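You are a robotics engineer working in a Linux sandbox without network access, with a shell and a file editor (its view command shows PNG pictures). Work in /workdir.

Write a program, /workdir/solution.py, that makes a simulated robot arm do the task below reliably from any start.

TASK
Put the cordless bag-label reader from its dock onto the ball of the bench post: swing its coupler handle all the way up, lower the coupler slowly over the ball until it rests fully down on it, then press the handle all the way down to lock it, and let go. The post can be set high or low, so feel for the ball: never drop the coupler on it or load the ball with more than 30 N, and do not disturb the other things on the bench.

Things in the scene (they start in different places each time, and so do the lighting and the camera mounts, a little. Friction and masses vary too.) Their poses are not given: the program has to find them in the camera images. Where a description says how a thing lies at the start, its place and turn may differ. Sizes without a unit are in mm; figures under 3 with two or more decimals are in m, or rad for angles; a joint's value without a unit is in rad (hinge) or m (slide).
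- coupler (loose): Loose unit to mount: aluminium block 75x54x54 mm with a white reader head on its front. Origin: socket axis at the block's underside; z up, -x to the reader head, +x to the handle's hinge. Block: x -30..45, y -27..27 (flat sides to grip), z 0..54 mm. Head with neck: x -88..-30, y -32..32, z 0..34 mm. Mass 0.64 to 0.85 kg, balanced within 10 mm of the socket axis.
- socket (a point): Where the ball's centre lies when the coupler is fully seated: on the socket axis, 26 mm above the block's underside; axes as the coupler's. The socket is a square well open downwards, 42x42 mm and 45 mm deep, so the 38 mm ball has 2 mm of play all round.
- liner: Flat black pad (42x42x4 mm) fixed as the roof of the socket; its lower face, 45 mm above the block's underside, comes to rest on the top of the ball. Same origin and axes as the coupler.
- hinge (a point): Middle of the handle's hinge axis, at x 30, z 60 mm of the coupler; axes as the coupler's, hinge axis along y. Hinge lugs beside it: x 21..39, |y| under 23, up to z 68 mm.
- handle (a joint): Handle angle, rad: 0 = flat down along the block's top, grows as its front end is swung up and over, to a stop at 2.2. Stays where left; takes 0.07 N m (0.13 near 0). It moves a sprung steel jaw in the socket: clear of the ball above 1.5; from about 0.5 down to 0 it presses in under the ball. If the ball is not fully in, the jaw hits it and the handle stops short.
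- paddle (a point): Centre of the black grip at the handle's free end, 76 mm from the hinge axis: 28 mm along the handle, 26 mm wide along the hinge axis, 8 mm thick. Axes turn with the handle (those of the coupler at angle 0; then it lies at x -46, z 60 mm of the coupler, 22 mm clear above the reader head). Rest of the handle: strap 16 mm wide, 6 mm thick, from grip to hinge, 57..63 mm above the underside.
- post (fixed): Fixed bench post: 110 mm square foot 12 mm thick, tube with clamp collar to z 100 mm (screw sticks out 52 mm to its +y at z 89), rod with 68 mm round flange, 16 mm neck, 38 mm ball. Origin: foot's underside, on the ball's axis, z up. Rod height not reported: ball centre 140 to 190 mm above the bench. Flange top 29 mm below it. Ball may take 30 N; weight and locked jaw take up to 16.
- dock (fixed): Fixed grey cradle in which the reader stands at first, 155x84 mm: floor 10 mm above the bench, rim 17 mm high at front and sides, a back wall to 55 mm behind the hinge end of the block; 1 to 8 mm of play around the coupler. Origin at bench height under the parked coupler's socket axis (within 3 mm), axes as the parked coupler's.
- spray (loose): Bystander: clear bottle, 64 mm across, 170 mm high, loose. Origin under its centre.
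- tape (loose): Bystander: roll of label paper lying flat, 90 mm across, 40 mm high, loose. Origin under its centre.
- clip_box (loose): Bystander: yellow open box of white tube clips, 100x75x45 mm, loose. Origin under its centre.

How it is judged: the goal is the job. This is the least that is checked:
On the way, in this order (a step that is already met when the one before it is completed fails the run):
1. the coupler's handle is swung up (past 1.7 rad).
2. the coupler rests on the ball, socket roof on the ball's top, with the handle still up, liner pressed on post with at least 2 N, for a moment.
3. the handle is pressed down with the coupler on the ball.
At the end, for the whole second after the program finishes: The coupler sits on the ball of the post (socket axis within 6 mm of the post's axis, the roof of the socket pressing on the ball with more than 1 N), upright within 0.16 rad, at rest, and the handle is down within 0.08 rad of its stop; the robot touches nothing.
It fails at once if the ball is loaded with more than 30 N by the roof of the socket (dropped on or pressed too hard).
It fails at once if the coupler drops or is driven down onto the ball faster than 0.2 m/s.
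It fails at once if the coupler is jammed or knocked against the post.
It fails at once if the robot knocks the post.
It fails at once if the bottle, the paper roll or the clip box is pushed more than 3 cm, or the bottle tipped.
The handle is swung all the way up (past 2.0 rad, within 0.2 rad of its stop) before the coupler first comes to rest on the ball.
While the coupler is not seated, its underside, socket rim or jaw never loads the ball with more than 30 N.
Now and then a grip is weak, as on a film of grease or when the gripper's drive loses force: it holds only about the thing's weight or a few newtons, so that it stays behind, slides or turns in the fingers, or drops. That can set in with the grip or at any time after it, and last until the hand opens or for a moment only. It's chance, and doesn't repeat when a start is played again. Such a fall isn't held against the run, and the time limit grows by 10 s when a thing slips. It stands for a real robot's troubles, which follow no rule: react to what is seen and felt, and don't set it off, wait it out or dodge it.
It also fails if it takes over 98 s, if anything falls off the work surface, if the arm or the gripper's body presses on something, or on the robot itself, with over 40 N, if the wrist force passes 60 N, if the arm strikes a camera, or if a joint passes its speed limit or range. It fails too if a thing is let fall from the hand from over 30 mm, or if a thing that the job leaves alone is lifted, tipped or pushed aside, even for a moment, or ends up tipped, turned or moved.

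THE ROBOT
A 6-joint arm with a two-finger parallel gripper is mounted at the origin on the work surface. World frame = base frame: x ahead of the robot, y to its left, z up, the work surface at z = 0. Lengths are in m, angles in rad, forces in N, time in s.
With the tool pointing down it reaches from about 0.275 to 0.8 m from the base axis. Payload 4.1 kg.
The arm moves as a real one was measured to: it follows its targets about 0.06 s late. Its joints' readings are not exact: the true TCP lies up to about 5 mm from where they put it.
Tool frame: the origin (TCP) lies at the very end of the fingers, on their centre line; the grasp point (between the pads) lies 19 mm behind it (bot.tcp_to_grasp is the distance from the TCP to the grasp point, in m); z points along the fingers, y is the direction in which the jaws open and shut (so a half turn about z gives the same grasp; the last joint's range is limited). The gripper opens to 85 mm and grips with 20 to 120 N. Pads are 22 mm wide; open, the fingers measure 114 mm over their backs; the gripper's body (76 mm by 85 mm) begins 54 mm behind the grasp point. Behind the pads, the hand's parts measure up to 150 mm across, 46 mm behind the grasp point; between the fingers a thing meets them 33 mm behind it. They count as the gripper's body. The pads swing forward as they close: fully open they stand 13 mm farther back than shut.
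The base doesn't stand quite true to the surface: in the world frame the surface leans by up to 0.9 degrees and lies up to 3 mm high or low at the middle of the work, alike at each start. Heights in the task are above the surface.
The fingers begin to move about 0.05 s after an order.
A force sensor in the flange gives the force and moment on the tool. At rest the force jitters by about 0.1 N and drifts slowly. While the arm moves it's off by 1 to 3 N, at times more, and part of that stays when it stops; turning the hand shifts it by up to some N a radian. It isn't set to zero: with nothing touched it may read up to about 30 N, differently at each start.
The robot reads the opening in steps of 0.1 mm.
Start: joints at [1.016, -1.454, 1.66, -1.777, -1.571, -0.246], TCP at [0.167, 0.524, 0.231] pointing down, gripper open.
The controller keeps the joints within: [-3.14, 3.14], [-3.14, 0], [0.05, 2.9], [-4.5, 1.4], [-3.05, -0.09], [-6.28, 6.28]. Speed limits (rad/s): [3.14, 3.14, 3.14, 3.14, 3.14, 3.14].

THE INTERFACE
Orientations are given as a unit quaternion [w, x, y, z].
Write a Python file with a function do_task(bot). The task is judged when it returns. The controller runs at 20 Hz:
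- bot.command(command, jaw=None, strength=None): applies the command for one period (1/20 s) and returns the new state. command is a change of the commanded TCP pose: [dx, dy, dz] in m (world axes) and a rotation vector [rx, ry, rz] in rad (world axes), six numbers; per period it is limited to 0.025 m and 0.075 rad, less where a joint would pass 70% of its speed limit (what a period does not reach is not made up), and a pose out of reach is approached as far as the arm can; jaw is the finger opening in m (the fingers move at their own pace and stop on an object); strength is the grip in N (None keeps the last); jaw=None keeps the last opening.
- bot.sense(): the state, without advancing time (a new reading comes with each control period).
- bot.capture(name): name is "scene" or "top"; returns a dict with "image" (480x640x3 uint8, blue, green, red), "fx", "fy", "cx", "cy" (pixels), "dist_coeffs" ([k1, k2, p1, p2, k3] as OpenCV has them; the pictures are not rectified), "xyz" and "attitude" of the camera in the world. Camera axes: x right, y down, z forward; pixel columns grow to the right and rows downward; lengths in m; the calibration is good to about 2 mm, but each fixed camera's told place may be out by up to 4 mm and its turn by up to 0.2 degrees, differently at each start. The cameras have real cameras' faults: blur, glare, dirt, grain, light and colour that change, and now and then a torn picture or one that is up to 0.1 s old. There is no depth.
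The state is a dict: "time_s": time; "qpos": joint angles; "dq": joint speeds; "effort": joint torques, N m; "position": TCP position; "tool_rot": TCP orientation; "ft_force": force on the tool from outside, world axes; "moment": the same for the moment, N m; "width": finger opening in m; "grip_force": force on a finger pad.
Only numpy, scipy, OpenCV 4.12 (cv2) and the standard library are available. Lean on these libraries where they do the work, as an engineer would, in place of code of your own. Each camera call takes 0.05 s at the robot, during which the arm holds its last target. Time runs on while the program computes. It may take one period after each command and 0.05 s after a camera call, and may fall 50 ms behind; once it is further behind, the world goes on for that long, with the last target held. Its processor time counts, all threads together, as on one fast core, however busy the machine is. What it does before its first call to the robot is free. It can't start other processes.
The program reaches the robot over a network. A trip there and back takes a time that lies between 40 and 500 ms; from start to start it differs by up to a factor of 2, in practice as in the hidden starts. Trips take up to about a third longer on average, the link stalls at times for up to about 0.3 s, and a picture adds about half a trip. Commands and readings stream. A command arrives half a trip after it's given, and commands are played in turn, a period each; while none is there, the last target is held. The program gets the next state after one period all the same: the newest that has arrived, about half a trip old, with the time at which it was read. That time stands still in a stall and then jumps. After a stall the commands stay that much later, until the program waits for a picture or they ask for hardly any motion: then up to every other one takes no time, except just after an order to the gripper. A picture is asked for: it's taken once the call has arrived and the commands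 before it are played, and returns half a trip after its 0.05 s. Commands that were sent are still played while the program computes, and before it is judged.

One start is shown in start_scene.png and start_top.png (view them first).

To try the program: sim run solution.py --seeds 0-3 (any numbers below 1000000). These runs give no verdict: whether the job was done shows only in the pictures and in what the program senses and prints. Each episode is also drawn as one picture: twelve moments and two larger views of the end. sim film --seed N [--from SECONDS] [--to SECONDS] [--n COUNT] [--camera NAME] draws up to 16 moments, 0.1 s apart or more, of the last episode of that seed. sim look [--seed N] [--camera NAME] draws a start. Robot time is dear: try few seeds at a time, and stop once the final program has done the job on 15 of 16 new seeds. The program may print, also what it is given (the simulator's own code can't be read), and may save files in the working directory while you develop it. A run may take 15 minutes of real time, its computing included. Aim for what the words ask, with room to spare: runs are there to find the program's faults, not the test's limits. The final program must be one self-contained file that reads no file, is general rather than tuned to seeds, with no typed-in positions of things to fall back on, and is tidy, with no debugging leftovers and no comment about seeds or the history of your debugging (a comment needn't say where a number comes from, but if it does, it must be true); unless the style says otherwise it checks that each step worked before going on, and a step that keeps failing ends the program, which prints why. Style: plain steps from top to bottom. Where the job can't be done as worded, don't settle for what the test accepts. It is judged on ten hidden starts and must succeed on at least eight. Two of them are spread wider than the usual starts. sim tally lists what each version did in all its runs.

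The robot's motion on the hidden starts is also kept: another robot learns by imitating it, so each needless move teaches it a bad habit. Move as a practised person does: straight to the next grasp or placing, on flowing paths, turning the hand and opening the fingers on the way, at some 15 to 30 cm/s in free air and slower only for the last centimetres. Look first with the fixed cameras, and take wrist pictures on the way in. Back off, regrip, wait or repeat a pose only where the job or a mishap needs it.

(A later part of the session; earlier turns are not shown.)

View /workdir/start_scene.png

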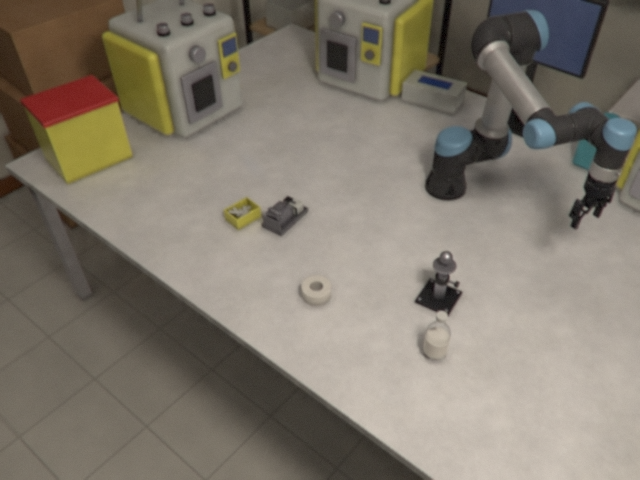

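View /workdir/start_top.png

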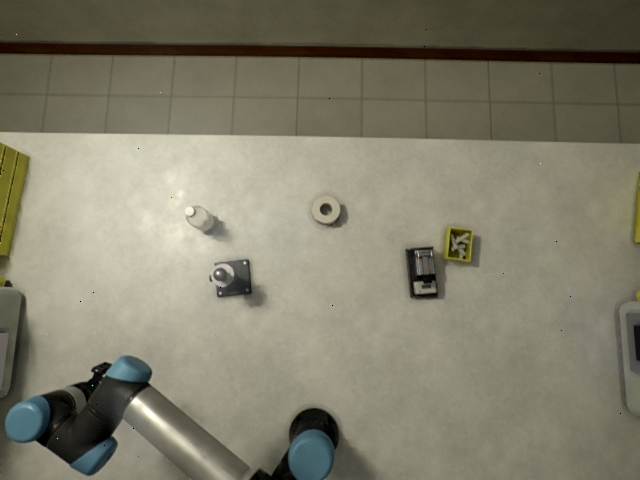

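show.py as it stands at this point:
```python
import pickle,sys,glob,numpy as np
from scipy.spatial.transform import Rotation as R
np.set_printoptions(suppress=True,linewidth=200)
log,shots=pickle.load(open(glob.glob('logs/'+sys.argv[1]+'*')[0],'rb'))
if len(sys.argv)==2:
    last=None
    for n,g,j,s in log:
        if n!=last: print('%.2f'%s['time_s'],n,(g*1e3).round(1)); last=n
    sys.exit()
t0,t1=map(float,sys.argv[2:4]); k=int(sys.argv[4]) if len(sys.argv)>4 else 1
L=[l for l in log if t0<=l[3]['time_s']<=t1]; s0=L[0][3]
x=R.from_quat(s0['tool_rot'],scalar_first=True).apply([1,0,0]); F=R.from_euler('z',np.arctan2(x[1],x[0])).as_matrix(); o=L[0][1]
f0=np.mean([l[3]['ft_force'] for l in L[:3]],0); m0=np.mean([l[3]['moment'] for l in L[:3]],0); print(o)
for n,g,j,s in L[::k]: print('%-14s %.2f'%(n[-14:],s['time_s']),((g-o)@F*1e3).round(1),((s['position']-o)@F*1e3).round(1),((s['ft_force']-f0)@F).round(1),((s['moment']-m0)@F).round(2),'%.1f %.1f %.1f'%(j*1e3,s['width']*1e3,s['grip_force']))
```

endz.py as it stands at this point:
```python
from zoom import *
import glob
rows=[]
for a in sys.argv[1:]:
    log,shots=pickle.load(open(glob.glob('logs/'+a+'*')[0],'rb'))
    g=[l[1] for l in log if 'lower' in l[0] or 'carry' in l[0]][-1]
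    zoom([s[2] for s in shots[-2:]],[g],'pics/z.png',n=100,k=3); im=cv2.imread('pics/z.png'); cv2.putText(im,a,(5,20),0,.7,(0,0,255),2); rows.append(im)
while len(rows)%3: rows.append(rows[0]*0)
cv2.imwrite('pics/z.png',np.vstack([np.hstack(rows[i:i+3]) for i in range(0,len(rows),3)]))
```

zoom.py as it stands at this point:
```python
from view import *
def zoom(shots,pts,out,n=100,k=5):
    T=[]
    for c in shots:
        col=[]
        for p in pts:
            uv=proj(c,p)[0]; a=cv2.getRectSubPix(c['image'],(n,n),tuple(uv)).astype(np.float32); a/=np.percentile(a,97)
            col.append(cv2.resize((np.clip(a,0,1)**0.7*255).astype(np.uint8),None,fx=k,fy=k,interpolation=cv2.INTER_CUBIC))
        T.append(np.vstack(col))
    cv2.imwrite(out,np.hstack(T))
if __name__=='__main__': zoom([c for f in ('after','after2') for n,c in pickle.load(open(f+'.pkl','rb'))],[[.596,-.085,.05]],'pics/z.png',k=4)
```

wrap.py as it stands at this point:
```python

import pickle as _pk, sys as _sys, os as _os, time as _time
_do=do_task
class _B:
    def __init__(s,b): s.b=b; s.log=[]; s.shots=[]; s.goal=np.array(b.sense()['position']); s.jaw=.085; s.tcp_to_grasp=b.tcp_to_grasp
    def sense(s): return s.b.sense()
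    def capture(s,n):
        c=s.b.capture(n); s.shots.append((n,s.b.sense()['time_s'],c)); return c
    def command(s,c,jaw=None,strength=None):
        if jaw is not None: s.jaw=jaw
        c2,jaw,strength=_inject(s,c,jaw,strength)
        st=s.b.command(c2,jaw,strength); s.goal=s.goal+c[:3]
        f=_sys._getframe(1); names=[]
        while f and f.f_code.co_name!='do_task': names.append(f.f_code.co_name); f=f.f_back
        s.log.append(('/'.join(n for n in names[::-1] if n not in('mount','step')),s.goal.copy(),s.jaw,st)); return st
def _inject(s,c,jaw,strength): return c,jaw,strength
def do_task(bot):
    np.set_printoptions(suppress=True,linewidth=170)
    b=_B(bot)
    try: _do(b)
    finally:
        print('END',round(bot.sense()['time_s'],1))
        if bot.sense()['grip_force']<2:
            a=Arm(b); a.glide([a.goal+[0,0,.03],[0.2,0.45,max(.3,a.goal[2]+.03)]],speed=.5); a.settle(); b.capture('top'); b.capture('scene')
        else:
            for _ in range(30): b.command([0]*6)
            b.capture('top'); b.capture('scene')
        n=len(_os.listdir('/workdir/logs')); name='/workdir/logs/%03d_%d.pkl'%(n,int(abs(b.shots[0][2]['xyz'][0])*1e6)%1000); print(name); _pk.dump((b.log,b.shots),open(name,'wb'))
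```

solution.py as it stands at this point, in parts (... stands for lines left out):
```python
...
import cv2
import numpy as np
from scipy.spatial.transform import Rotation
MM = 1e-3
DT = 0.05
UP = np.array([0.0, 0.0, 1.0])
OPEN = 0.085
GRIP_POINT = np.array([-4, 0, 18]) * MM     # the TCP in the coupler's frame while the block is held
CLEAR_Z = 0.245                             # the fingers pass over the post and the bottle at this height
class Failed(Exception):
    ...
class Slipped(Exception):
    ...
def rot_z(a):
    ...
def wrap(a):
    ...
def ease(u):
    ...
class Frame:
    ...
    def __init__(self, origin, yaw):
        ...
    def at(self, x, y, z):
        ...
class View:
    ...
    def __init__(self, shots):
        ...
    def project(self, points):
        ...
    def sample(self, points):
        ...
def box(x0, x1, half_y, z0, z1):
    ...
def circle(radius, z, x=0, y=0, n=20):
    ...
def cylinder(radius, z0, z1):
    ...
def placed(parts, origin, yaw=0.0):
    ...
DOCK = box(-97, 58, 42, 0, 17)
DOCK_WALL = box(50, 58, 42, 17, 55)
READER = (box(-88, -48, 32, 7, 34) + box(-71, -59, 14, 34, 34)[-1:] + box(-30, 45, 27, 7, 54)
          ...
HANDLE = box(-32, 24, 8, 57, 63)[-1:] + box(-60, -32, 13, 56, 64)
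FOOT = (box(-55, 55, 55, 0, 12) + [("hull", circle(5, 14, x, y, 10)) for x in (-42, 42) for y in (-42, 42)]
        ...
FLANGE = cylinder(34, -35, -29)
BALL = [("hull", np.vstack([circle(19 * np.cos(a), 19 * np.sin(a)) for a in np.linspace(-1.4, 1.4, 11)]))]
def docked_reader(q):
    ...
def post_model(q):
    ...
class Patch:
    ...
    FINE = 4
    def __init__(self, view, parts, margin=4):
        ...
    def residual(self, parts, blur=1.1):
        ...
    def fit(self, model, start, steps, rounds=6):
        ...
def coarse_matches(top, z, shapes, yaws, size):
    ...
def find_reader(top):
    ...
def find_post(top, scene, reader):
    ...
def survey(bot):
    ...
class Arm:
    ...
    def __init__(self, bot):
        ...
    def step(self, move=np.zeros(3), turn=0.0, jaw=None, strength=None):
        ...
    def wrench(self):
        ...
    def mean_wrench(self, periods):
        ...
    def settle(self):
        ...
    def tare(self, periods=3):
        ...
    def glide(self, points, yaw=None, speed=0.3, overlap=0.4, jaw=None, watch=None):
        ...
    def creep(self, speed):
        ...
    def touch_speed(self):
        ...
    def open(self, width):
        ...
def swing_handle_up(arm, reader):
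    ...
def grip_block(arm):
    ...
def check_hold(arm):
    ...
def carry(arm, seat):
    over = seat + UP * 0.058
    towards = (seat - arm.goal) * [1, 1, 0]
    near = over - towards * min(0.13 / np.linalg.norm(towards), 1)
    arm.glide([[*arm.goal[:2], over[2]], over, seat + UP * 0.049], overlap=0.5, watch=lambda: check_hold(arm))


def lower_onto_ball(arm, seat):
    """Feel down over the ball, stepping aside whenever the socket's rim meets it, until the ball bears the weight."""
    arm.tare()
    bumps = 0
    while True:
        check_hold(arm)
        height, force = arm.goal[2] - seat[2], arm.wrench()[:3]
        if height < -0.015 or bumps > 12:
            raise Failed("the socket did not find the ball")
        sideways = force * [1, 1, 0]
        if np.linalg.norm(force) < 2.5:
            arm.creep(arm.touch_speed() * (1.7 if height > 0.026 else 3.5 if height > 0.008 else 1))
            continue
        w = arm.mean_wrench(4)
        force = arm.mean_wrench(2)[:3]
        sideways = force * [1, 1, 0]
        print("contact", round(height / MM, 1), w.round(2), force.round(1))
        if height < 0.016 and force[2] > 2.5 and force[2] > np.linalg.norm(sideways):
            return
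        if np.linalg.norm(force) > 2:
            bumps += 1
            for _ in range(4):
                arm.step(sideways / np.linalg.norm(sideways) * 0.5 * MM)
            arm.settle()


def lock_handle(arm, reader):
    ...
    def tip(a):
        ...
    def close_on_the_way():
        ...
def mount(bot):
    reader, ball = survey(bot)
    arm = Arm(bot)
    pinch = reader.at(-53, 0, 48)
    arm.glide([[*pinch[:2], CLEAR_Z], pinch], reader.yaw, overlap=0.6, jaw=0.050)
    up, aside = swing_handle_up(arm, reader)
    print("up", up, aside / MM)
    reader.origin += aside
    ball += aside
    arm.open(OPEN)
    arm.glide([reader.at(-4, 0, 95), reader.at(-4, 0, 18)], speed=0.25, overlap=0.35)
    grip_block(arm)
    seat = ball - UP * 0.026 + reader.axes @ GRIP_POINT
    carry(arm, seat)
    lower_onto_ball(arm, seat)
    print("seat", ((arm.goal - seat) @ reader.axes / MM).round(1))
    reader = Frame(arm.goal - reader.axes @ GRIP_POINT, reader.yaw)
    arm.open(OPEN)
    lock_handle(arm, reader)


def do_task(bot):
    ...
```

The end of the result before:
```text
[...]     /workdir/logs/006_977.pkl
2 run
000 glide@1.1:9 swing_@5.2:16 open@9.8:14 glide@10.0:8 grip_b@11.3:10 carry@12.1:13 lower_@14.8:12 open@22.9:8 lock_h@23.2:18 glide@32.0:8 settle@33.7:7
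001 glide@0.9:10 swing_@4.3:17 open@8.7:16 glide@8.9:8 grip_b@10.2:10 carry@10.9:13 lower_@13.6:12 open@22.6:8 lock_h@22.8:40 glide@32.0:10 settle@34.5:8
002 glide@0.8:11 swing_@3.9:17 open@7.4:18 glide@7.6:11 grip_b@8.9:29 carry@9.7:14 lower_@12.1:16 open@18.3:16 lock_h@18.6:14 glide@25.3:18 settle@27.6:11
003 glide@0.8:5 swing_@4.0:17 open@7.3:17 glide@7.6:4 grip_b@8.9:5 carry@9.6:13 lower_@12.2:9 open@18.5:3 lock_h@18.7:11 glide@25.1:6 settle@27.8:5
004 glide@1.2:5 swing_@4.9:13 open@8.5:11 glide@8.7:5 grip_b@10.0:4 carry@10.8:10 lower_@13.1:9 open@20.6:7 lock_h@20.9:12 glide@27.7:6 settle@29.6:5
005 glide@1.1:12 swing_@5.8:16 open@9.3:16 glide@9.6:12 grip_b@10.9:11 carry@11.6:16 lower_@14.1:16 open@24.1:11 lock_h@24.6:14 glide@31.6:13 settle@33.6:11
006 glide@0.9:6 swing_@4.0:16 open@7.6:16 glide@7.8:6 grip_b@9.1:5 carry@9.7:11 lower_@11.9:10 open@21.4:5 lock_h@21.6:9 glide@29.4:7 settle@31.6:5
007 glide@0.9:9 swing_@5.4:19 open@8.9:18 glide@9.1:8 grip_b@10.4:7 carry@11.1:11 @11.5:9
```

```bash
cd /workdir; python3 show.py 007 10.4 13; python3 show.py 002 4.0 9.9 2 | awk 'NR<14 || NR>26'; python3 show.py 006 11.9 22 6;  python3 endz.py 002 003 004 005 006 007
```

View /workdir/pics/z.png

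```text
[ 0.55004597 -0.19147392  0.028     ]
ck/tare/settle 10.40 [0. 0. 0.] [-0.1  0.1  1.1] [-0.6 -0.2 -0.4] [-0.01  0.02 -0.01] 85.0 85.0 0.0
ck/tare/settle 10.46 [0. 0. 0.] [-0.2  0.1 -0.2] [ 0.2  0.2 -0.2] [ 0.02 -0.01  0.01] 85.0 85.0 0.0
ck/tare/settle 10.50 [0. 0. 0.] [-0.1  0.1 -0.3] [0.4 0.1 0.7] [-0.01 -0.01  0.  ] 85.0 85.0 0.0
re/mean_wrench 10.55 [0. 0. 0.] [-0.1  0.  -0.1] [0.4 0.  0.6] [ 0.01 -0.01 -0.02] 85.0 85.0 0.0
re/mean_wrench 10.61 [0. 0. 0.] [-0.  0. -0.] [ 0.  -0.1  0.4] [-0.02  0.    0.01] 85.0 85.0 0.0
grip_block     10.66 [0. 0. 0.] [-0.  0. -0.] [ 0.2 -0.1  0.7] [-0. -0. -0.] 40.0 85.0 0.0
grip_block     10.70 [0. 0. 0.] [-0.  0. -0.] [0.2 0.1 0.8] [-0.  0. -0.] 40.0 85.0 0.0
grip_block     10.76 [0. 0. 0.] [-0.  0. -0.] [-0.1 -0.3  0.5] [-0.   -0.02 -0.  ] 40.0 84.5 0.0
grip_block     10.81 [0. 0. 0.] [ 0. -0.  0.] [-0.  -0.   0.5] [0.01 0.01 0.01] 40.0 78.3 0.0
grip_block     10.85 [0. 0. 0.] [-0. -0. -0.] [0.  0.  0.7] [ 0.01  0.01 -0.01] 40.0 72.8 0.0
grip_block     10.91 [0. 0. 0.] [-0. -0. -0.] [-0.1 -0.2  0.7] [0.01 0.01 0.01] 40.0 64.7 0.0
grip_block     10.96 [0. 0. 0.] [-0. -0. -0.] [0.1 0.1 0.7] [ 0.01  0.   -0.01] 40.0 57.4 0.0
grip_block     11.01 [0. 0. 0.] [ 0.2 -0.2  0.3] [2.5 1.2 0.8] [-0.03 -0.53  0.01] 40.0 53.3 67.6
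carry/glide    11.06 [0.  0.  1.1] [ 0.1 -0.2  0.3] [0.1 0.1 3.8] [-0.17  0.08  0.01] 40.0 53.3 67.8
carry/glide    11.11 [0.  0.  4.1] [ 0.1 -0.2  0.3] [ 0.3 -0.3  3.3] [-0.2   0.05  0.02] 40.0 53.3 67.8
carry/glide    11.15 [0. 0. 9.] [ 0.  -0.1  0.4] [ 1.5 -0.9 -5. ] [-0.28 -0.21  0.01] 40.0 53.3 67.0
carry/glide    11.20 [ 0.   0.  15.5] [-0.4  0.3  1.1] [ 1.3 -0.3 -8.1] [0.01 0.02 0.02] 40.0 53.3 65.7
carry/glide    11.25 [ 0.   0.  23.5] [-0.6  0.4  3.9] [ 0.5 -0.2 -8.2] [-0.   -0.06  0.02] 40.0 53.1 64.0
carry/glide    11.31 [ 0.   0.  32.8] [-0.6  0.4  9.7] [ 0.9 -0.2 -8.2] [-0.   -0.06 -0.  ] 40.0 53.0 63.9
carry/glide    11.36 [ 0.   0.  43.1] [-0.6  0.4 16.5] [ 0.1 -0.2 -7.4] [ 0.03 -0.03  0.  ] 40.0 52.7 63.8
carry/glide    11.41 [ 0.   0.  54.3] [-0.5  0.4 24.8] [ 0.1  0.4 -6.8] [ 0.09 -0.    0.03] 40.0 52.2 63.6
carry/glide    11.45 [ 0.   0.  66.3] [-0.5  0.4 32.7] [ 0.1  0.5 -6.5] [0.1  0.01 0.01] 40.0 50.9 62.8
               11.50 [ 0.   0.  66.3] [-0.2  0.  43.4] [ 0.3 -0.5  0.1] [-0.06  0.01  0.02] 40.0 43.5 0.0
               11.56 [ 0.   0.  66.3] [-0.1  0.  56.9] [ 0.3 -0.3  0.7] [ 0.03 -0.05 -0.01] 40.0 40.1 0.0
               11.61 [ 0.   0.  66.3] [ 0.6 -0.4 65.7] [1.  0.1 5.2] [-0.01 -0.08 -0.02] 40.0 40.0 0.0
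               11.66 [ 0.   0.  66.3] [ 0.6 -0.4 67.3] [ 0.7 -0.8  0.8] [ 0.   -0.03  0.01] 40.0 40.0 0.0
               11.71 [ 0.   0.  66.3] [ 0.2 -0.1 66.9] [ 0.8 -0.3  0.6] [0.01 0.   0.01] 40.0 40.0 0.0
               11.75 [ 0.   0.  66.3] [ 0.1 -0.  66.6] [ 0.5 -0.1  0.6] [-0.03  0.01  0.01] 40.0 40.0 0.0
               11.81 [ 0.   0.  66.3] [ 0.  -0.  66.4] [ 0.4 -0.1  0.7] [ 0.   -0.01 -0.  ] 40.0 40.0 0.0
               11.86 [ 0.   0.  66.3] [-0.  -0.  66.3] [ 0.3 -0.3  0.6] [ 0.01 -0.02  0.01] 40.0 40.0 0.0
               11.91 [ 0.   0.  66.3] [-0.  -0.  66.3] [ 0.5 -0.3  0.3] [ 0.02 -0.    0.  ] 40.0 40.0 0.0
               11.96 [ 0.   0.  66.3] [-0.   0.  66.3] [ 0.5 -0.4 -0.1] [ 0.01 -0.01 -0.  ] 40.0 40.0 0.0
               12.00 [ 0.   0.  66.3] [-0.   0.  66.3] [ 0.2 -0.2  0.2] [ 0.02 -0.01  0.01] 40.0 40.0 0.0
               12.05 [ 0.   0.  66.3] [-0.  -0.  66.3] [ 0.5 -0.   0.3] [ 0.02 -0.    0.01] 40.0 40.0 0.0
               12.11 [ 0.   0.  66.3] [-0.   0.  66.3] [0.4 0.  0.2] [ 0.02 -0.01 -0.  ] 40.0 40.0 0.0
               12.15 [ 0.   0.  66.3] [-0.  -0.  66.3] [ 0.7 -0.4  0.3] [ 0.01 -0.01 -0.01] 40.0 40.0 0.0
               12.21 [ 0.   0.  66.3] [-0.   0.  66.3] [ 0.3 -0.4  0.7] [ 0.01 -0.04  0.01] 40.0 40.0 0.0
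               12.22 [ 0.   0.  66.3] [-0.  -0.  66.3] [ 0.4 -0.1  0.4] [ 0.03 -0.01  0.  ] 40.0 40.0 0.0
               12.22 [ 0.   0.  66.3] [-0.  -0.  66.3] [ 0.4 -0.1  0.4] [ 0.03 -0.01  0.  ] 40.0 40.0 0.0
               12.22 [ 0.   0.  66.3] [-0.  -0.  66.3] [ 0.4 -0.1  0.4] [ 0.03 -0.01  0.  ] 40.0 40.0 0.0
               12.40 [ 0.   0.  66.3] [-0.  -0.  66.3] [ 0.1 -0.   0.2] [ 0.   -0.02 -0.  ] 40.0 40.0 0.0
               12.46 [ 0.   0.  66.3] [-0.   0.  66.3] [ 0.3 -0.1  0.3] [ 0.02  0.   -0.  ] 40.0 40.0 0.0
               12.51 [ 0.   0.  66.3] [-0.   0.  66.3] [ 0.4 -0.   0.4] [ 0.   -0.01  0.  ] 40.0 40.0 0.0
               12.56 [ 0.   0.  66.3] [-0.  -0.  66.3] [ 0.4 -0.2  0.2] [ 0.   -0.02  0.01] 40.0 40.0 0.0
               12.61 [ 0.   0.  66.3] [-0.  -0.  66.3] [ 0.2 -0.3  0.5] [-0.   -0.01  0.  ] 40.0 40.0 0.0
               12.65 [ 0.   0.  66.3] [-0.  -0.  66.3] [ 0.2 -0.3  0.5] [ 0.   -0.02 -0.  ] 40.0 40.0 0.0
               12.71 [ 0.   0.  66.3] [-0.   0.  66.3] [ 0.5 -0.2  0.4] [ 0.01 -0.01 -0.01] 40.0 40.0 0.0
               12.76 [ 0.   0.  66.3] [-0.   0.  66.3] [ 0.4 -0.1  0.4] [ 0.02 -0.02  0.  ] 40.0 40.0 0.0
               12.80 [ 0.   0.  66.3] [-0.  -0.  66.3] [ 0.2 -0.2  0.3] [ 0.01 -0.01 -0.01] 40.0 40.0 0.0
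               12.85 [ 0.   0.  66.3] [-0.   0.  66.3] [ 0.2 -0.6  0.3] [ 0.01 -0.01  0.02] 40.0 40.0 0.0
               12.91 [ 0.   0.  66.3] [-0.   0.  66.3] [ 0.3 -0.2  0.1] [ 0.02 -0.03  0.02] 40.0 40.0 0.0
               12.96 [ 0.   0.  66.3] [-0.   0.  66.3] [ 0.7 -0.2  0.3] [-0.   -0.03  0.01] 40.0 40.0 0.0
[0.49920745 0.14910404 0.058     ]
up/tare/settle 4.04 [0. 0. 0.] [-0.2 -0.  -0.3] [-0.2 -0.   0.1] [ 0.    0.01 -0.02] 50.0 50.0 0.0
re/mean_wrench 4.15 [0. 0. 0.] [-0.  -0.  -0.1] [ 0.3 -0.2 -0. ] [ 0.   -0.01  0.01] 50.0 50.0 0.0
wing_handle_up 4.25 [0. 0. 0.] [-0.  0. -0.] [ 0.1 -0.2 -0.2] [-0.    0.01 -0.01] 48.0 50.0 0.0
wing_handle_up 4.34 [0. 0. 0.] [-0.  0. -0.] [ 0.1 -0.2 -0.2] [0.01 0.01 0.02] 44.0 50.0 0.0
wing_handle_up 4.45 [0. 0. 0.] [-0.  0. -0.] [-0.1 -0.3 -0.1] [-0.01 -0.02  0.  ] 40.0 46.2 0.0
wing_handle_up 4.55 [ 0.  -4.7  0. ] [ 0.  -0.1  0. ] [ 0.1 -0.1  0.1] [-0.07  0.01  0.01] 36.0 42.2 0.2
wing_handle_up 4.64 [ 0.  -8.2  0. ] [ 0.2 -0.7  0.1] [ 2.2 -2.9  3.3] [-0.95 -0.44 -0.03] 32.0 38.3 2.1
wing_handle_up 4.74 [ 0.  -9.1  0. ] [ 0.  -6.2  0. ] [ 1.1 -0.6  0.1] [-0.1  -0.04  0.  ] 28.0 34.2 0.0
wing_handle_up 4.84 [ 0.  -9.3  0. ] [ 0.  -8.7  0. ] [ 0.7 -0.2  0.4] [-0.03 -0.02  0.01] 25.6 30.2 0.0
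wing_handle_up 4.94 [ 0.  -9.4  0. ] [ 0.  -9.1  0. ] [ 1.1 -0.1  0.6] [-0.04 -0.06 -0.01] 25.6 26.2 0.0
wing_handle_up 5.04 [ 0.  -9.4  0.3] [ 0.  -9.2  0.1] [0.2 1.3 1.6] [0.38 0.04 0.04] 25.6 25.8 4.9
wing_handle_up 5.14 [ 0.  -9.4  2.5] [ 0.  -9.2  0.1] [0.8 1.  0.9] [ 0.35 -0.05  0.03] 25.6 25.8 4.9
wing_handle_up 6.54 [105.6  -9.4  78.5] [86.5 -9.3 82.3] [-2.   0.2  6.1] [-0.14  0.53  0.02] 25.6 25.8 6.1
wing_handle_up 6.64 [115.8  -9.4  74.7] [98.8 -9.4 80.9] [-1.  -0.9  7.2] [-0.17  0.29 -0.  ] 25.6 25.8 6.5
wing_handle_up 6.74 [124.4  -9.4  70.2] [109.9  -9.4  77.9] [ 0.3 -1.8  8.1] [-0.19  0.05 -0.01] 25.6 25.8 7.0
wing_handle_up 6.85 [131.4  -9.4  65.4] [120.3  -9.4  73.5] [ 0.9 -0.3  6.7] [-0.23 -0.16  0.02] 25.6 25.8 7.4
wing_handle_up 6.95 [136.8  -9.4  61. ] [128.3  -9.4  68.8] [ 0.8 -0.6  7.6] [-0.24 -0.36  0.03] 25.6 25.8 7.8
wing_handle_up 7.04 [140.6  -9.4  57.4] [134.1  -9.5  64.5] [ 2.8 -0.7  6.4] [-0.26 -0.49  0.03] 25.6 25.8 8.0
wing_handle_up 7.13 [142.8  -9.4  55. ] [138.5  -9.5  60.7] [ 2.1 -0.5  7.4] [-0.27 -0.61  0.04] 25.6 25.8 8.2
wing_handle_up 7.24 [143.6  -9.4  54.2] [142.2  -9.4  57.6] [ 0.2 -1.3 13.3] [-0.29  0.07  0.04] 25.6 25.8 8.9
ndle_up/settle 7.35 [143.6  -9.4  54.2] [144.1  -9.4  55.9] [ 1.  -1.3 14.2] [-0.19 -0.21  0.04] 25.6 25.8 8.9
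open           7.44 [143.6  -9.4  54.2] [144.5  -9.4  55.7] [ 0.1 -1.4 15.2] [-0.29 -0.01  0.03] 85.0 25.8 9.1
open           7.54 [143.6  -9.4  54.2] [144.5  -9.4  55.7] [ 0.4 -1.3 14.4] [-0.28 -0.05  0.05] 85.0 25.8 9.0
glide          7.64 [142.6  -9.4  54.1] [143.6  -9.4  54.5] [ 0.3 -0.6  0.1] [ 0.   -0.    0.01] 85.0 36.6 0.0
glide          7.74 [135.6  -9.4  53.6] [143.5  -9.4  54.2] [ 1.2 -0.5  0.8] [-0.01 -0.07  0.01] 85.0 51.4 0.0
glide          7.84 [123.4  -9.4  52.6] [140.5  -9.4  53.9] [0.9 0.5 0.5] [ 0.01 -0.13 -0.01] 85.0 66.0 0.0
glide          7.94 [107.9  -9.4  51.5] [131.5  -9.4  53.2] [ 2.1 -0.6  1.3] [-0.01 -0.11 -0.  ] 85.0 79.6 0.0
glide          8.05 [91.1 -9.4 50.2] [116.7  -9.4  52.1] [-0.3  0.7 -0.7] [-0.   -0.05 -0.01] 85.0 85.0 0.0
glide          8.15 [74.9 -9.4 47.6] [100.4  -9.4  50.9] [ 1.2 -0.7  0.4] [ 0.01 -0.01 -0.  ] 85.0 85.0 0.0
glide          8.24 [61.2 -9.4 39.2] [85.1 -9.4 49.6] [-0.4  0.1  0.2] [0.01 0.02 0.01] 85.0 85.0 0.0
glide          8.34 [52.  -9.4 26.5] [69.8 -9.3 45.1] [ 0.2 -1.1  0.8] [ 0.    0.06 -0.02] 85.0 85.0 0.0
glide          8.44 [49.  -9.4 11.8] [57.6 -9.3 35. ] [-0.6 -0.1  0.4] [ 0.    0.08 -0.  ] 85.0 85.0 0.0
glide          8.54 [49.  -9.4 -3.1] [50.3 -9.3 21.3] [-0.9  0.3 -0.1] [-0.01  0.14 -0.02] 85.0 85.0 0.0
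glide          8.63 [ 49.   -9.4 -16.4] [49.  -9.3  7.7] [-0.2  0.1  0.6] [0.01 0.01 0.  ] 85.0 85.0 0.0
glide          8.74 [ 49.   -9.4 -26.1] [49.  -9.4 -8.2] [ 0.7 -0.7 -0.5] [-0.   -0.01 -0.01] 85.0 85.0 0.0
glide          8.84 [ 49.   -9.4 -30. ] [ 48.9  -9.4 -20.4] [ 0.9 -1.   0.2] [-0.01 -0.02 -0.02] 85.0 85.0 0.0
ck/tare/settle 8.94 [ 49.   -9.4 -30. ] [ 48.9  -9.4 -28.1] [-0.2 -0.4 -1.2] [ 0.   -0.01 -0.02] 85.0 85.0 0.0
ck/tare/settle 9.04 [ 49.   -9.4 -30. ] [ 48.8  -9.4 -30.3] [ 0.4 -0.3 -0.3] [-0.01 -0.   -0.  ] 85.0 85.0 0.0
re/mean_wrench 9.14 [ 49.   -9.4 -30. ] [ 49.   -9.4 -30.1] [ 0.7 -0.3  0.3] [-0.02 -0.01 -0.01] 85.0 85.0 0.0
grip_block     9.24 [ 49.   -9.4 -30. ] [ 49.   -9.4 -30. ] [ 0.3 -0.3  0.2] [-0.02  0.    0.  ] 40.0 85.0 0.0
grip_block     9.34 [ 49.   -9.4 -30. ] [ 49.   -9.4 -30. ] [ 0.3 -0.6  0.2] [-0.02 -0.01 -0.  ] 40.0 85.0 0.0
grip_block     9.44 [ 49.   -9.4 -30. ] [ 49.   -9.4 -30. ] [ 0.3 -0.5  0.2] [-0.01 -0.02 -0.02] 40.0 75.0 0.0
grip_block     9.54 [ 49.   -9.4 -30. ] [ 49.   -9.4 -30. ] [ 0.6 -0.3  0.1] [-0.   -0.01 -0.  ] 40.0 61.0 0.0
grip_block     9.65 [ 49.   -9.4 -30. ] [ 49.2  -9.3 -29.7] [0.6 0.5 5.2] [-0.02  0.12  0.01] 40.0 53.1 68.3
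carry/glide    9.74 [ 49.   -9.4 -25.9] [ 49.2  -9.3 -29.7] [0.8 0.4 4.5] [-0.04  0.05  0.01] 40.0 53.1 68.3
carry/glide    9.84 [ 49.   -9.4 -14.5] [ 48.7  -9.4 -29.3] [ 0.5 -0.5 -8.1] [-0.02  0.13  0.01] 40.0 53.1 66.9
[ 0.45641148 -0.10647937  0.20342864]
ll/tare/settle 11.92 [0. 0. 0.] [0.5 3.8 6.3] [ 0.  -0.2  0.7] [-0.05  0.02  0.01] 40.0 53.1 66.7
ll/tare/settle 12.22 [0. 0. 0.] [-0.4  0.1 -0.7] [ 0.5  0.7 -0.1] [ 0.2  -0.05  0.01] 40.0 53.1 66.7
nto_ball/creep 12.51 [ 0.   0.  -0.7] [-0.4  0.1 -0.6] [0.  0.7 0.1] [ 0.19 -0.07 -0.01] 40.0 53.1 66.7
nto_ball/creep 12.82 [ 0.   0.  -2.2] [-0.4  0.1 -2.1] [ 0.3  1.3 -0.1] [ 0.22 -0.07  0.01] 40.0 53.1 66.7
nto_ball/creep 13.11 [ 0.   0.  -3.7] [-0.4  0.1 -3.5] [-0.6  1.2  0.3] [ 0.21 -0.04  0.02] 40.0 53.1 66.7
nto_ball/creep 13.42 [ 0.   0.  -5.2] [-0.4  0.1 -5.1] [-0.2  0.8 -0.1] [ 0.2  -0.06  0.01] 40.0 53.1 66.7
nto_ball/creep 13.72 [ 0.   0.  -6.7] [-0.4  0.1 -6.6] [-0.5  0.7 -0.4] [ 0.18 -0.04  0.01] 40.0 53.1 66.7
nto_ball/creep 14.01 [ 0.   0.  -8.1] [-0.4  0.1 -8. ] [-0.2  1.  -0.4] [ 0.2  -0.05  0.03] 40.0 53.1 66.7
nto_ball/creep 14.32 [ 0.   0.  -9.6] [-0.4  0.1 -9.5] [-0.9  0.6 -0. ] [ 0.2  -0.02  0.02] 40.0 53.1 66.7
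nto_ball/creep 14.61 [  0.    0.  -11.1] [ -0.4   0.1 -11. ] [-0.5  0.5 -1. ] [ 0.18 -0.04 -0.  ] 40.0 53.1 66.7
nto_ball/creep 14.92 [  0.    0.  -12.6] [ -0.4   0.1 -12.5] [0.2 0.5 0.1] [ 0.2  -0.05  0.01] 40.0 53.1 66.7
nto_ball/creep 15.21 [  0.    0.  -14.1] [ -0.4   0.1 -13.9] [-0.1  0.5 -0.6] [ 0.18 -0.05 -0.01] 40.0 53.1 66.7
nto_ball/creep 15.52 [  0.    0.  -15.6] [ -0.4   0.1 -15.4] [-0.6  1.  -0.3] [ 0.2  -0.04  0.01] 40.0 53.1 66.7
nto_ball/creep 15.82 [  0.   0. -17.] [ -0.4   0.1 -16.9] [-0.6  1.1 -0.5] [ 0.2  -0.05  0.02] 40.0 53.1 66.7
nto_ball/creep 16.12 [  0.    0.  -18.5] [ -0.4   0.1 -18.4] [-0.4  1.1  0.3] [ 0.2  -0.04  0.02] 40.0 53.1 66.7
nto_ball/creep 16.42 [  0.   0. -20.] [ -0.4   0.1 -19.8] [-0.3  0.9 -0.1] [ 0.2  -0.06  0.01] 40.0 53.1 66.7
nto_ball/creep 16.72 [  0.    0.  -21.5] [ -0.4   0.1 -21.3] [-0.4  0.8 -0.4] [ 0.2  -0.05  0.01] 40.0 53.1 66.7
nto_ball/creep 17.02 [  0.   0. -23.] [ -0.4   0.1 -22.8] [-0.1  0.3 -0.1] [ 0.19 -0.03 -0.  ] 40.0 53.1 66.7
nto_ball/creep 17.32 [  0.    0.  -25.7] [ -0.4   0.1 -24.8] [-0.   0.4  0. ] [ 0.19 -0.04 -0.01] 40.0 53.1 66.7
nto_ball/creep 17.62 [  0.    0.  -28.8] [ -0.4   0.1 -27.8] [-0.1  1.3  0.1] [ 0.21 -0.04 -0.  ] 40.0 53.1 66.7
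nto_ball/creep 17.92 [  0.    0.  -31.8] [ -0.4   0.1 -30.9] [-0.5  1.8 -0.5] [ 0.2  -0.02  0.01] 40.0 53.1 66.7
nto_ball/creep 18.22 [  0.    0.  -34.9] [ -0.4   0.1 -33.9] [-0.5  0.2 -0.1] [ 0.18 -0.03  0.02] 40.0 53.1 66.7
nto_ball/creep 18.52 [  0.    0.  -37.9] [ -0.4   0.1 -37. ] [-0.2  0.9 -0.3] [ 0.21 -0.05  0.01] 40.0 53.1 66.7
nto_ball/creep 18.82 [  0.   0. -41.] [ -0.4   0.1 -40. ] [0.  0.9 0.3] [ 0.21 -0.04  0.01] 40.0 53.1 66.7
nto_ball/creep 19.12 [  0.    0.  -41.9] [ -0.4   0.1 -42.1] [-0.2  0.4 -0.8] [ 0.16 -0.07 -0.01] 40.0 53.1 66.7
nto_ball/creep 19.42 [  0.    0.  -42.8] [ -0.4   0.1 -43. ] [-0.2  0.8 -0.6] [ 0.19 -0.03  0.  ] 40.0 53.1 66.7
nto_ball/creep 19.72 [  0.    0.  -43.7] [ -0.4   0.1 -43.8] [-0.3  0.8 -0.6] [ 0.21 -0.04  0.02] 40.0 53.1 66.7
nto_ball/creep 20.02 [  0.    0.  -44.6] [ -0.4   0.1 -44.7] [-0.5  0.9 -0.3] [ 0.19 -0.05  0.  ] 40.0 53.1 66.7
nto_ball/creep 20.32 [  0.    0.  -45.4] [ -0.4   0.1 -45.6] [-0.3  1.4 -0.5] [ 0.19 -0.05  0.02] 40.0 53.1 66.7
nto_ball/creep 20.62 [  0.    0.  -46.3] [ -0.4   0.1 -46.4] [-0.2  0.7 -0.1] [ 0.19 -0.03 -0.  ] 40.0 53.1 66.7
nto_ball/creep 20.92 [  0.    0.  -47.2] [ -0.4   0.1 -47.3] [-0.4  1.4  0.1] [ 0.17 -0.05  0.  ] 40.0 53.1 66.7
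ll/mean_wrench 21.22 [  0.    0.  -47.6] [ -0.2   0.1 -47.7] [-2.3  1.2  7.5] [0.32 0.32 0.  ] 40.0 53.1 67.3
open           21.52 [  0.    0.  -47.6] [ -0.2   0.1 -47.7] [-2.1  1.3  6.8] [0.32 0.29 0.01] 85.0 53.1 67.3
k_handle/glide 21.82 [  0.    0.  -27.6] [ -0.2   0.1 -44.2] [0.2 0.4 5.5] [ 0.22 -0.14 -0.  ] 85.0 85.0 0.0
```

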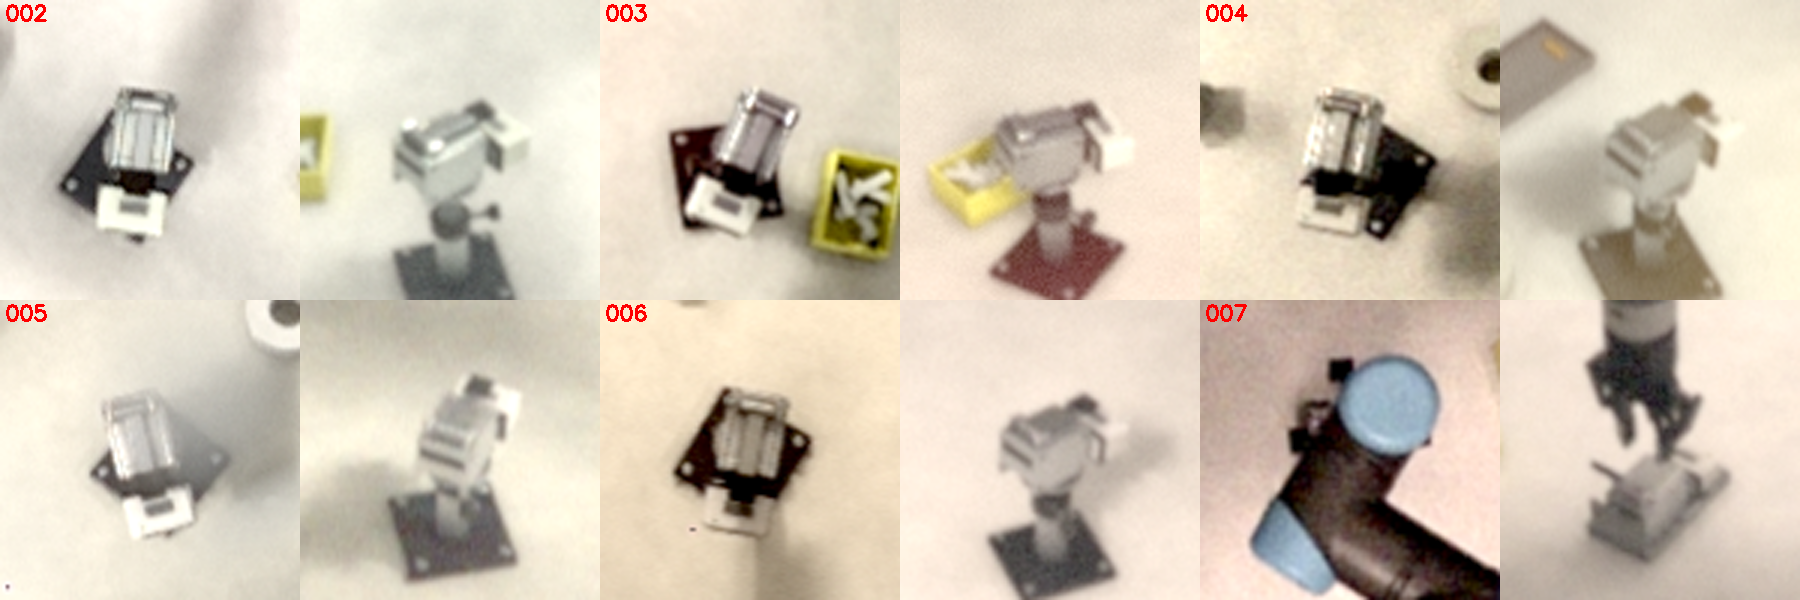

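```bash
cd /workdir; cp solution.py v1.py; python3 - <<'E'
s=open('v1.py').read()
s=s.replace("""    arm.glide([reader.at(-4, 0, 95), reader.at(-4, 0, 18)]""","""    arm.glide([arm.goal+UP*0.12,[0.25,0.35,0.3]],speed=.4); arm.settle(); bot.capture('top'); bot.capture('scene'); bot.capture('top')
    arm.glide([reader.at(-4, 0, 240), reader.at(-4, 0, 18)], speed=0.4, overlap=0.4)
    if 0: arm.glide([reader.at(-4, 0, 95), reader.at(-4, 0, 18)]""")
s=s.replace("""    lower_onto_ball(arm, seat)
""","""    arm.glide([seat+UP*0.06]); arm.settle(); bot.capture('scene'); bot.capture('top'); bot.capture('scene'); print('hover',arm.goal.tolist(),arm.yaw); return
""")
w=open('wrap.py').read().replace("for _ in range(30): b.command([0]*6)\n            b.capture('top'); b.capture('scene')","pass")
open('x.py','w').write(s+w)
E
sim run x.py --seeds 8-11 | grep -v drawn;sim run x.py --seeds 0-1 | grep -v drawn
cat > hz.py <<'E'
from zoom import *
import glob
rows=[]
for f in sorted(glob.glob('logs/*'))[8:14]:
    log,shots=pickle.load(open(f,'rb'))
    g=[l[1] for l in log if 'grip_b' in l[0]][-1]; h=log[-1][1]
    zoom([s[2] for s in shots[4:6]],[g],'pics/z.png',n=100,k=3); a=cv2.imread('pics/z.png')
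    zoom([s[2] for s in shots[7:9]],[h],'pics/z.png',n=100,k=3); b=cv2.imread('pics/z.png'); rows.append(np.hstack([a,b]))
cv2.imwrite('pics/z.png',np.vstack(rows))
E
python3 hz.py
```

View /workdir/pics/z.png

```text
seed 8: ran (23.45 s, 0.27 s of it while the program computed)
  peaks (forces smoothed over 0.04 s; joint_speed as a share of its limit): {'wrist_N': 13.02, 'joint_speed': 0.43}
  printed:
    seen [ 0.4979 -0.2443  5.7342  0.4971 -0.2402] [0.5023 0.2198 0.5261 0.1615] [ 0.0053  0.0008  0.0063 -0.014 ]
    up True [-2.15837265 -3.52882088  0.        ]
    grip 0.053279999999999994 62.4661660194397
    Stopped: Slipped()
    END 18.1
    /workdir/logs/011_689.pkl
seed 9: ran (18.81 s, 0.45 s of it while the program computed)
  peaks (forces smoothed over 0.04 s; joint_speed as a share of its limit): {'wrist_N': 10.58, 'joint_speed': 0.21}
  printed:
    seen [0.5618 0.1911 0.4181 0.5615 0.188 ] [ 0.6503 -0.2208  1.4729  0.1729] [-0.0025  0.0077 -0.0055  0.0083]
    up True [ 1.35933573 -3.05962586  0.        ]
    grip 0.053279999999999994 65.96532225608826
    hover [0.6471243351008971, -0.2227918736423982, 0.2331203598249381] 0.41808840848996076
    END 17.4
    /workdir/logs/008_840.pkl
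seed 10: ran (22.92 s, 0.28 s of it while the program computed)
  peaks (forces smoothed over 0.04 s; joint_speed as a share of its limit): {'wrist_N': 12.35, 'joint_speed': 0.35}
  printed:
    seen [ 0.473  -0.2739  0.4427  0.4729 -0.2797] [0.6198 0.1004 0.7701 0.1788] [ 0.0048  0.0045 -0.011  -0.0041]
    up True [ 0.74069518 -1.56230971  0.        ]
    grip 0.053427999999999996 65.6720495223999
    hover [0.6186141222930639, 0.09868966880550634, 0.22669267667871829] 0.44271592886250294
    END 21.6
    /workdir/logs/010_426.pkl
seed 11: ran (21.58 s, 0.27 s of it while the program computed)
  peaks (forces smoothed over 0.04 s; joint_speed as a share of its limit): {'wrist_N': 15.28, 'joint_speed': 0.33}
  printed:
    seen [ 0.5052 -0.2086  5.488   0.5073 -0.2072] [0.6039 0.1684 0.6502 0.171 ] [ 0.0016 -0.0031  0.0135 -0.0157]
    up True [0.91089401 0.8932022  0.        ]
    grip 0.053279999999999994 65.49812436103821
    hover [0.6025742338953526, 0.17103727033574295, 0.207244101840631] -0.7952043159143614
    END 20.2
    /workdir/logs/009_822.pkl
4 run
seed 0: ran (22.37 s, 0.2 s of it while the program computed)
  peaks (forces smoothed over 0.04 s; joint_speed as a share of its limit): {'wrist_N': 11.29, 'joint_speed': 0.31}
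  printed:
    seen [ 0.5602 -0.2309  0.2506  0.5628 -0.2361] [0.5728 0.1202 0.9004 0.1691] [-0.0081  0.0002 -0.0036 -0.0206]
    up True [ 1.04225932 -4.07201041  0.        ]
    grip 0.053279999999999994 64.0481972694397
    hover [0.5671382638069692, 0.11525762129214621, 0.20055493252321252] 0.25057728788661415
    END 21.0
    /workdir/logs/013_679.pkl
seed 1: ran (18.62 s, 0.25 s of it while the program computed)
  peaks (forces smoothed over 0.04 s; joint_speed as a share of its limit): {'wrist_N': 14.56, 'joint_speed': 0.22}
  printed:
    seen [0.5483 0.1419 6.1307 0.5519 0.1403] [ 0.6009 -0.1567  0.9542  0.2031] [ 0.0093 -0.0025 -0.0073 -0.0247]
    up True [-1.41227913 -9.1895698   0.        ]
    grip 0.053132 68.5439658164978
    hover [0.5987988977326981, -0.16611801996423073, 0.23047158625386774] -0.1524897807992146
    END 17.3
    /workdir/logs/012_760.pkl
2 run
```

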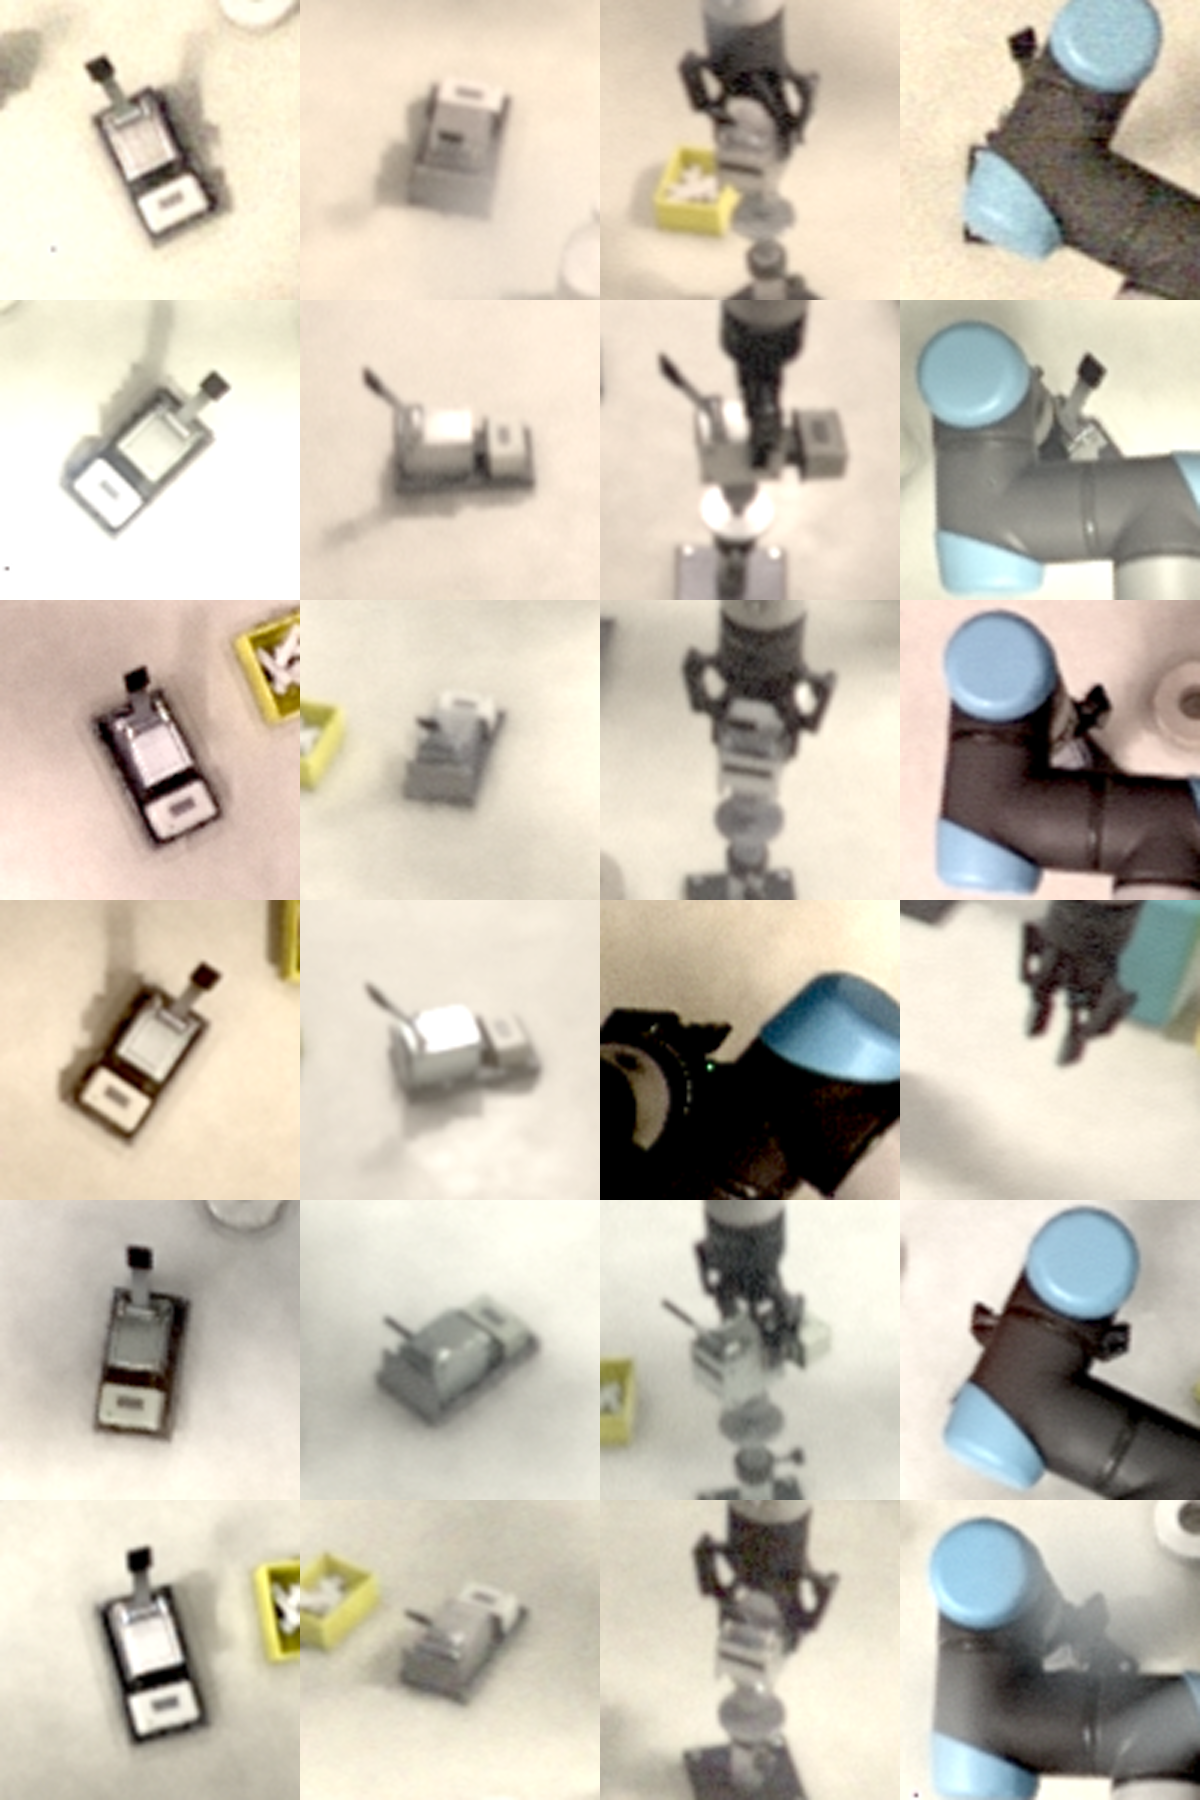

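```bash
cd /workdir; python3 show.py 011 | tail -8; cat > gs.py <<'E'
import pickle,sys,glob,numpy as np
np.set_printoptions(suppress=True,linewidth=220)
for f in sorted(glob.glob('logs/*'))[int(sys.argv[1]):]:
    log,_=pickle.load(open(f,'rb'))
    I=[i for i,l in enumerate(log) if l[0].startswith('carry')]
    if not I: continue
    L=[l[3] for l in log[I[0]:] if l[3]['grip_force']>1 and l[2]==0.04]
    idx=[i for i in [0,2,3,4,5,6,7,8,10,14,20,30,40,50,80,120,150] if i<len(L)]
    print(f[5:8],'g',np.array([L[i]['grip_force'] for i in idx]).round(1)); print('    w',np.array([L[i]['width']*1e3 for i in idx]).round(1))
E
python3 gs.py 0
```

```text
12.63 settle [250. 350. 300.]
13.52 glide [250.3 349.2 299.9]
16.82 grip_block/tare/settle [ 494.2 -245.5   28. ]
17.07 grip_block/tare/mean_wrench [ 494.2 -245.5   28. ]
17.17 grip_block [ 494.2 -245.5   28. ]
17.56 carry/glide [ 494.2 -245.5   29. ]
18.16 glide [ 494.2 -245.5  126.6]
20.77 settle [200.4 450.1 359.5]
000 g [67.6 67.6 66.6 66.1 66.1 66.1 66.1 66.1 66.1 66.2 66.3 66.3 66.3 66.3 66.3 66.3 66.3]
    w [53.3 53.3 53.1 53.1 53.1 53.1 53.1 53.1 53.1 53.1 53.1 53.1 53.1 53.1 53.1 53.1 53.1]
001 g [66.3 65.1 64.8 64.8 64.8 64.8 64.8 64.8 64.8 65.  65.  65.  65.  65.  65.  65.  65. ]
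    w [53.3 53.1 53.1 53.1 53.1 53.1 53.1 53.1 53.1 53.1 53.1 53.1 53.1 53.1 53.1 53.1 53.1]
002 g [68.3 67.8 66.9 66.9 66.9 66.9 66.9 66.9 66.9 67.1 67.1 67.1 67.1 67.1 67.1 67.2 67.2]
    w [53.1 53.1 53.1 53.1 53.1 53.1 53.1 53.1 53.1 53.1 53.1 53.1 53.1 53.1 53.1 53.1 53.1]
003 g [65.1 64.1 64.3 64.3 64.3 64.3 64.3 64.3 64.3 64.3 64.4 64.4 64.6 64.6 64.6 64.6 64.6]
    w [53.3 53.3 53.3 53.3 53.3 53.3 53.3 53.3 53.3 53.3 53.3 53.3 53.3 53.3 53.3 53.3 53.3]
004 g [67.3 67.3 66.3 66.2 66.2 66.2 66.2 66.2 66.2 66.2 65.7 65.7 65.7 65.7 66.1 65.7 64. ]
    w [53.3 53.3 53.3 53.3 53.3 53.3 53.3 53.3 53.3 53.3 53.3 53.3 53.3 53.3 53.3 53.3 53.1]
005 g [68.5 68.5 67.2 67.1 67.1 67.1 67.1 67.1 67.1 67.1 67.1 67.1 67.1 67.1 67.1 67.1 67.3]
    w [53.3 53.3 53.3 53.3 53.3 53.3 53.3 53.3 53.3 53.3 53.3 53.3 53.3 53.3 53.3 53.3 53.3]
006 g [68.  67.1 66.7 66.7 66.7 66.7 66.7 66.7 66.7 66.7 66.7 66.7 66.6 66.7 66.7 66.7 66.7]
    w [53.1 53.1 53.1 53.1 53.1 53.1 53.1 53.1 53.1 53.1 53.1 53.1 53.1 53.1 53.1 53.1 53.1]
007 g [67.8 67.  65.7 64.  63.9 63.8 63.6 62.8]
    w [53.3 53.3 53.3 53.1 53.  52.7 52.2 50.9]
008 g [66.6 65.1 65.  65.  65.  65.  65.  65.  65.  65.  65.  65.1 65.2 64.5]
    w [53.3 53.3 53.3 53.3 53.3 53.3 53.3 53.3 53.3 53.3 53.3 53.3 53.3 53.1]
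009 g [66.5 65.8 65.1 65.1 65.1 65.1 65.2 65.2 65.2 65.2 65.2 65.3 65.3 65.3]
    w [53.3 53.3 53.3 53.3 53.3 53.3 53.3 53.3 53.3 53.3 53.3 53.3 53.3 53.3]
010 g [66.  65.7 64.4 64.4 64.4 64.4 64.3 64.3 64.3 64.3 64.4 64.3 64.3 64.4]
    w [53.4 53.4 53.3 53.3 53.3 53.3 53.3 53.3 53.3 53.3 53.3 53.3 53.3 53.3]
011 g [66.6 66.6 66.6 63.9 63.8 63.6 63.6 63.5 62.9]
    w [53.3 53.3 53.3 53.3 53.3 53.3 53.1 52.8 51.5]
012 g [67.9 66.8 66.5 66.5 66.5 66.5 66.6 66.6 66.6 66.7 66.8 66.8 66.6 66.6]
    w [53.1 53.1 53.1 53.1 53.1 53.1 53.1 53.1 53.1 53.1 53.1 53.1 53.1 53.1]
013 g [68.5 67.7 67.1 67.1 67.1 67.1 67.1 67.1 67.1 67.1 67.1 67.1 67.1 67.1]
    w [53.3 53.3 53.3 53.3 53.3 53.3 53.3 53.3 53.3 53.3 53.3 53.3 53.3 53.3]
```

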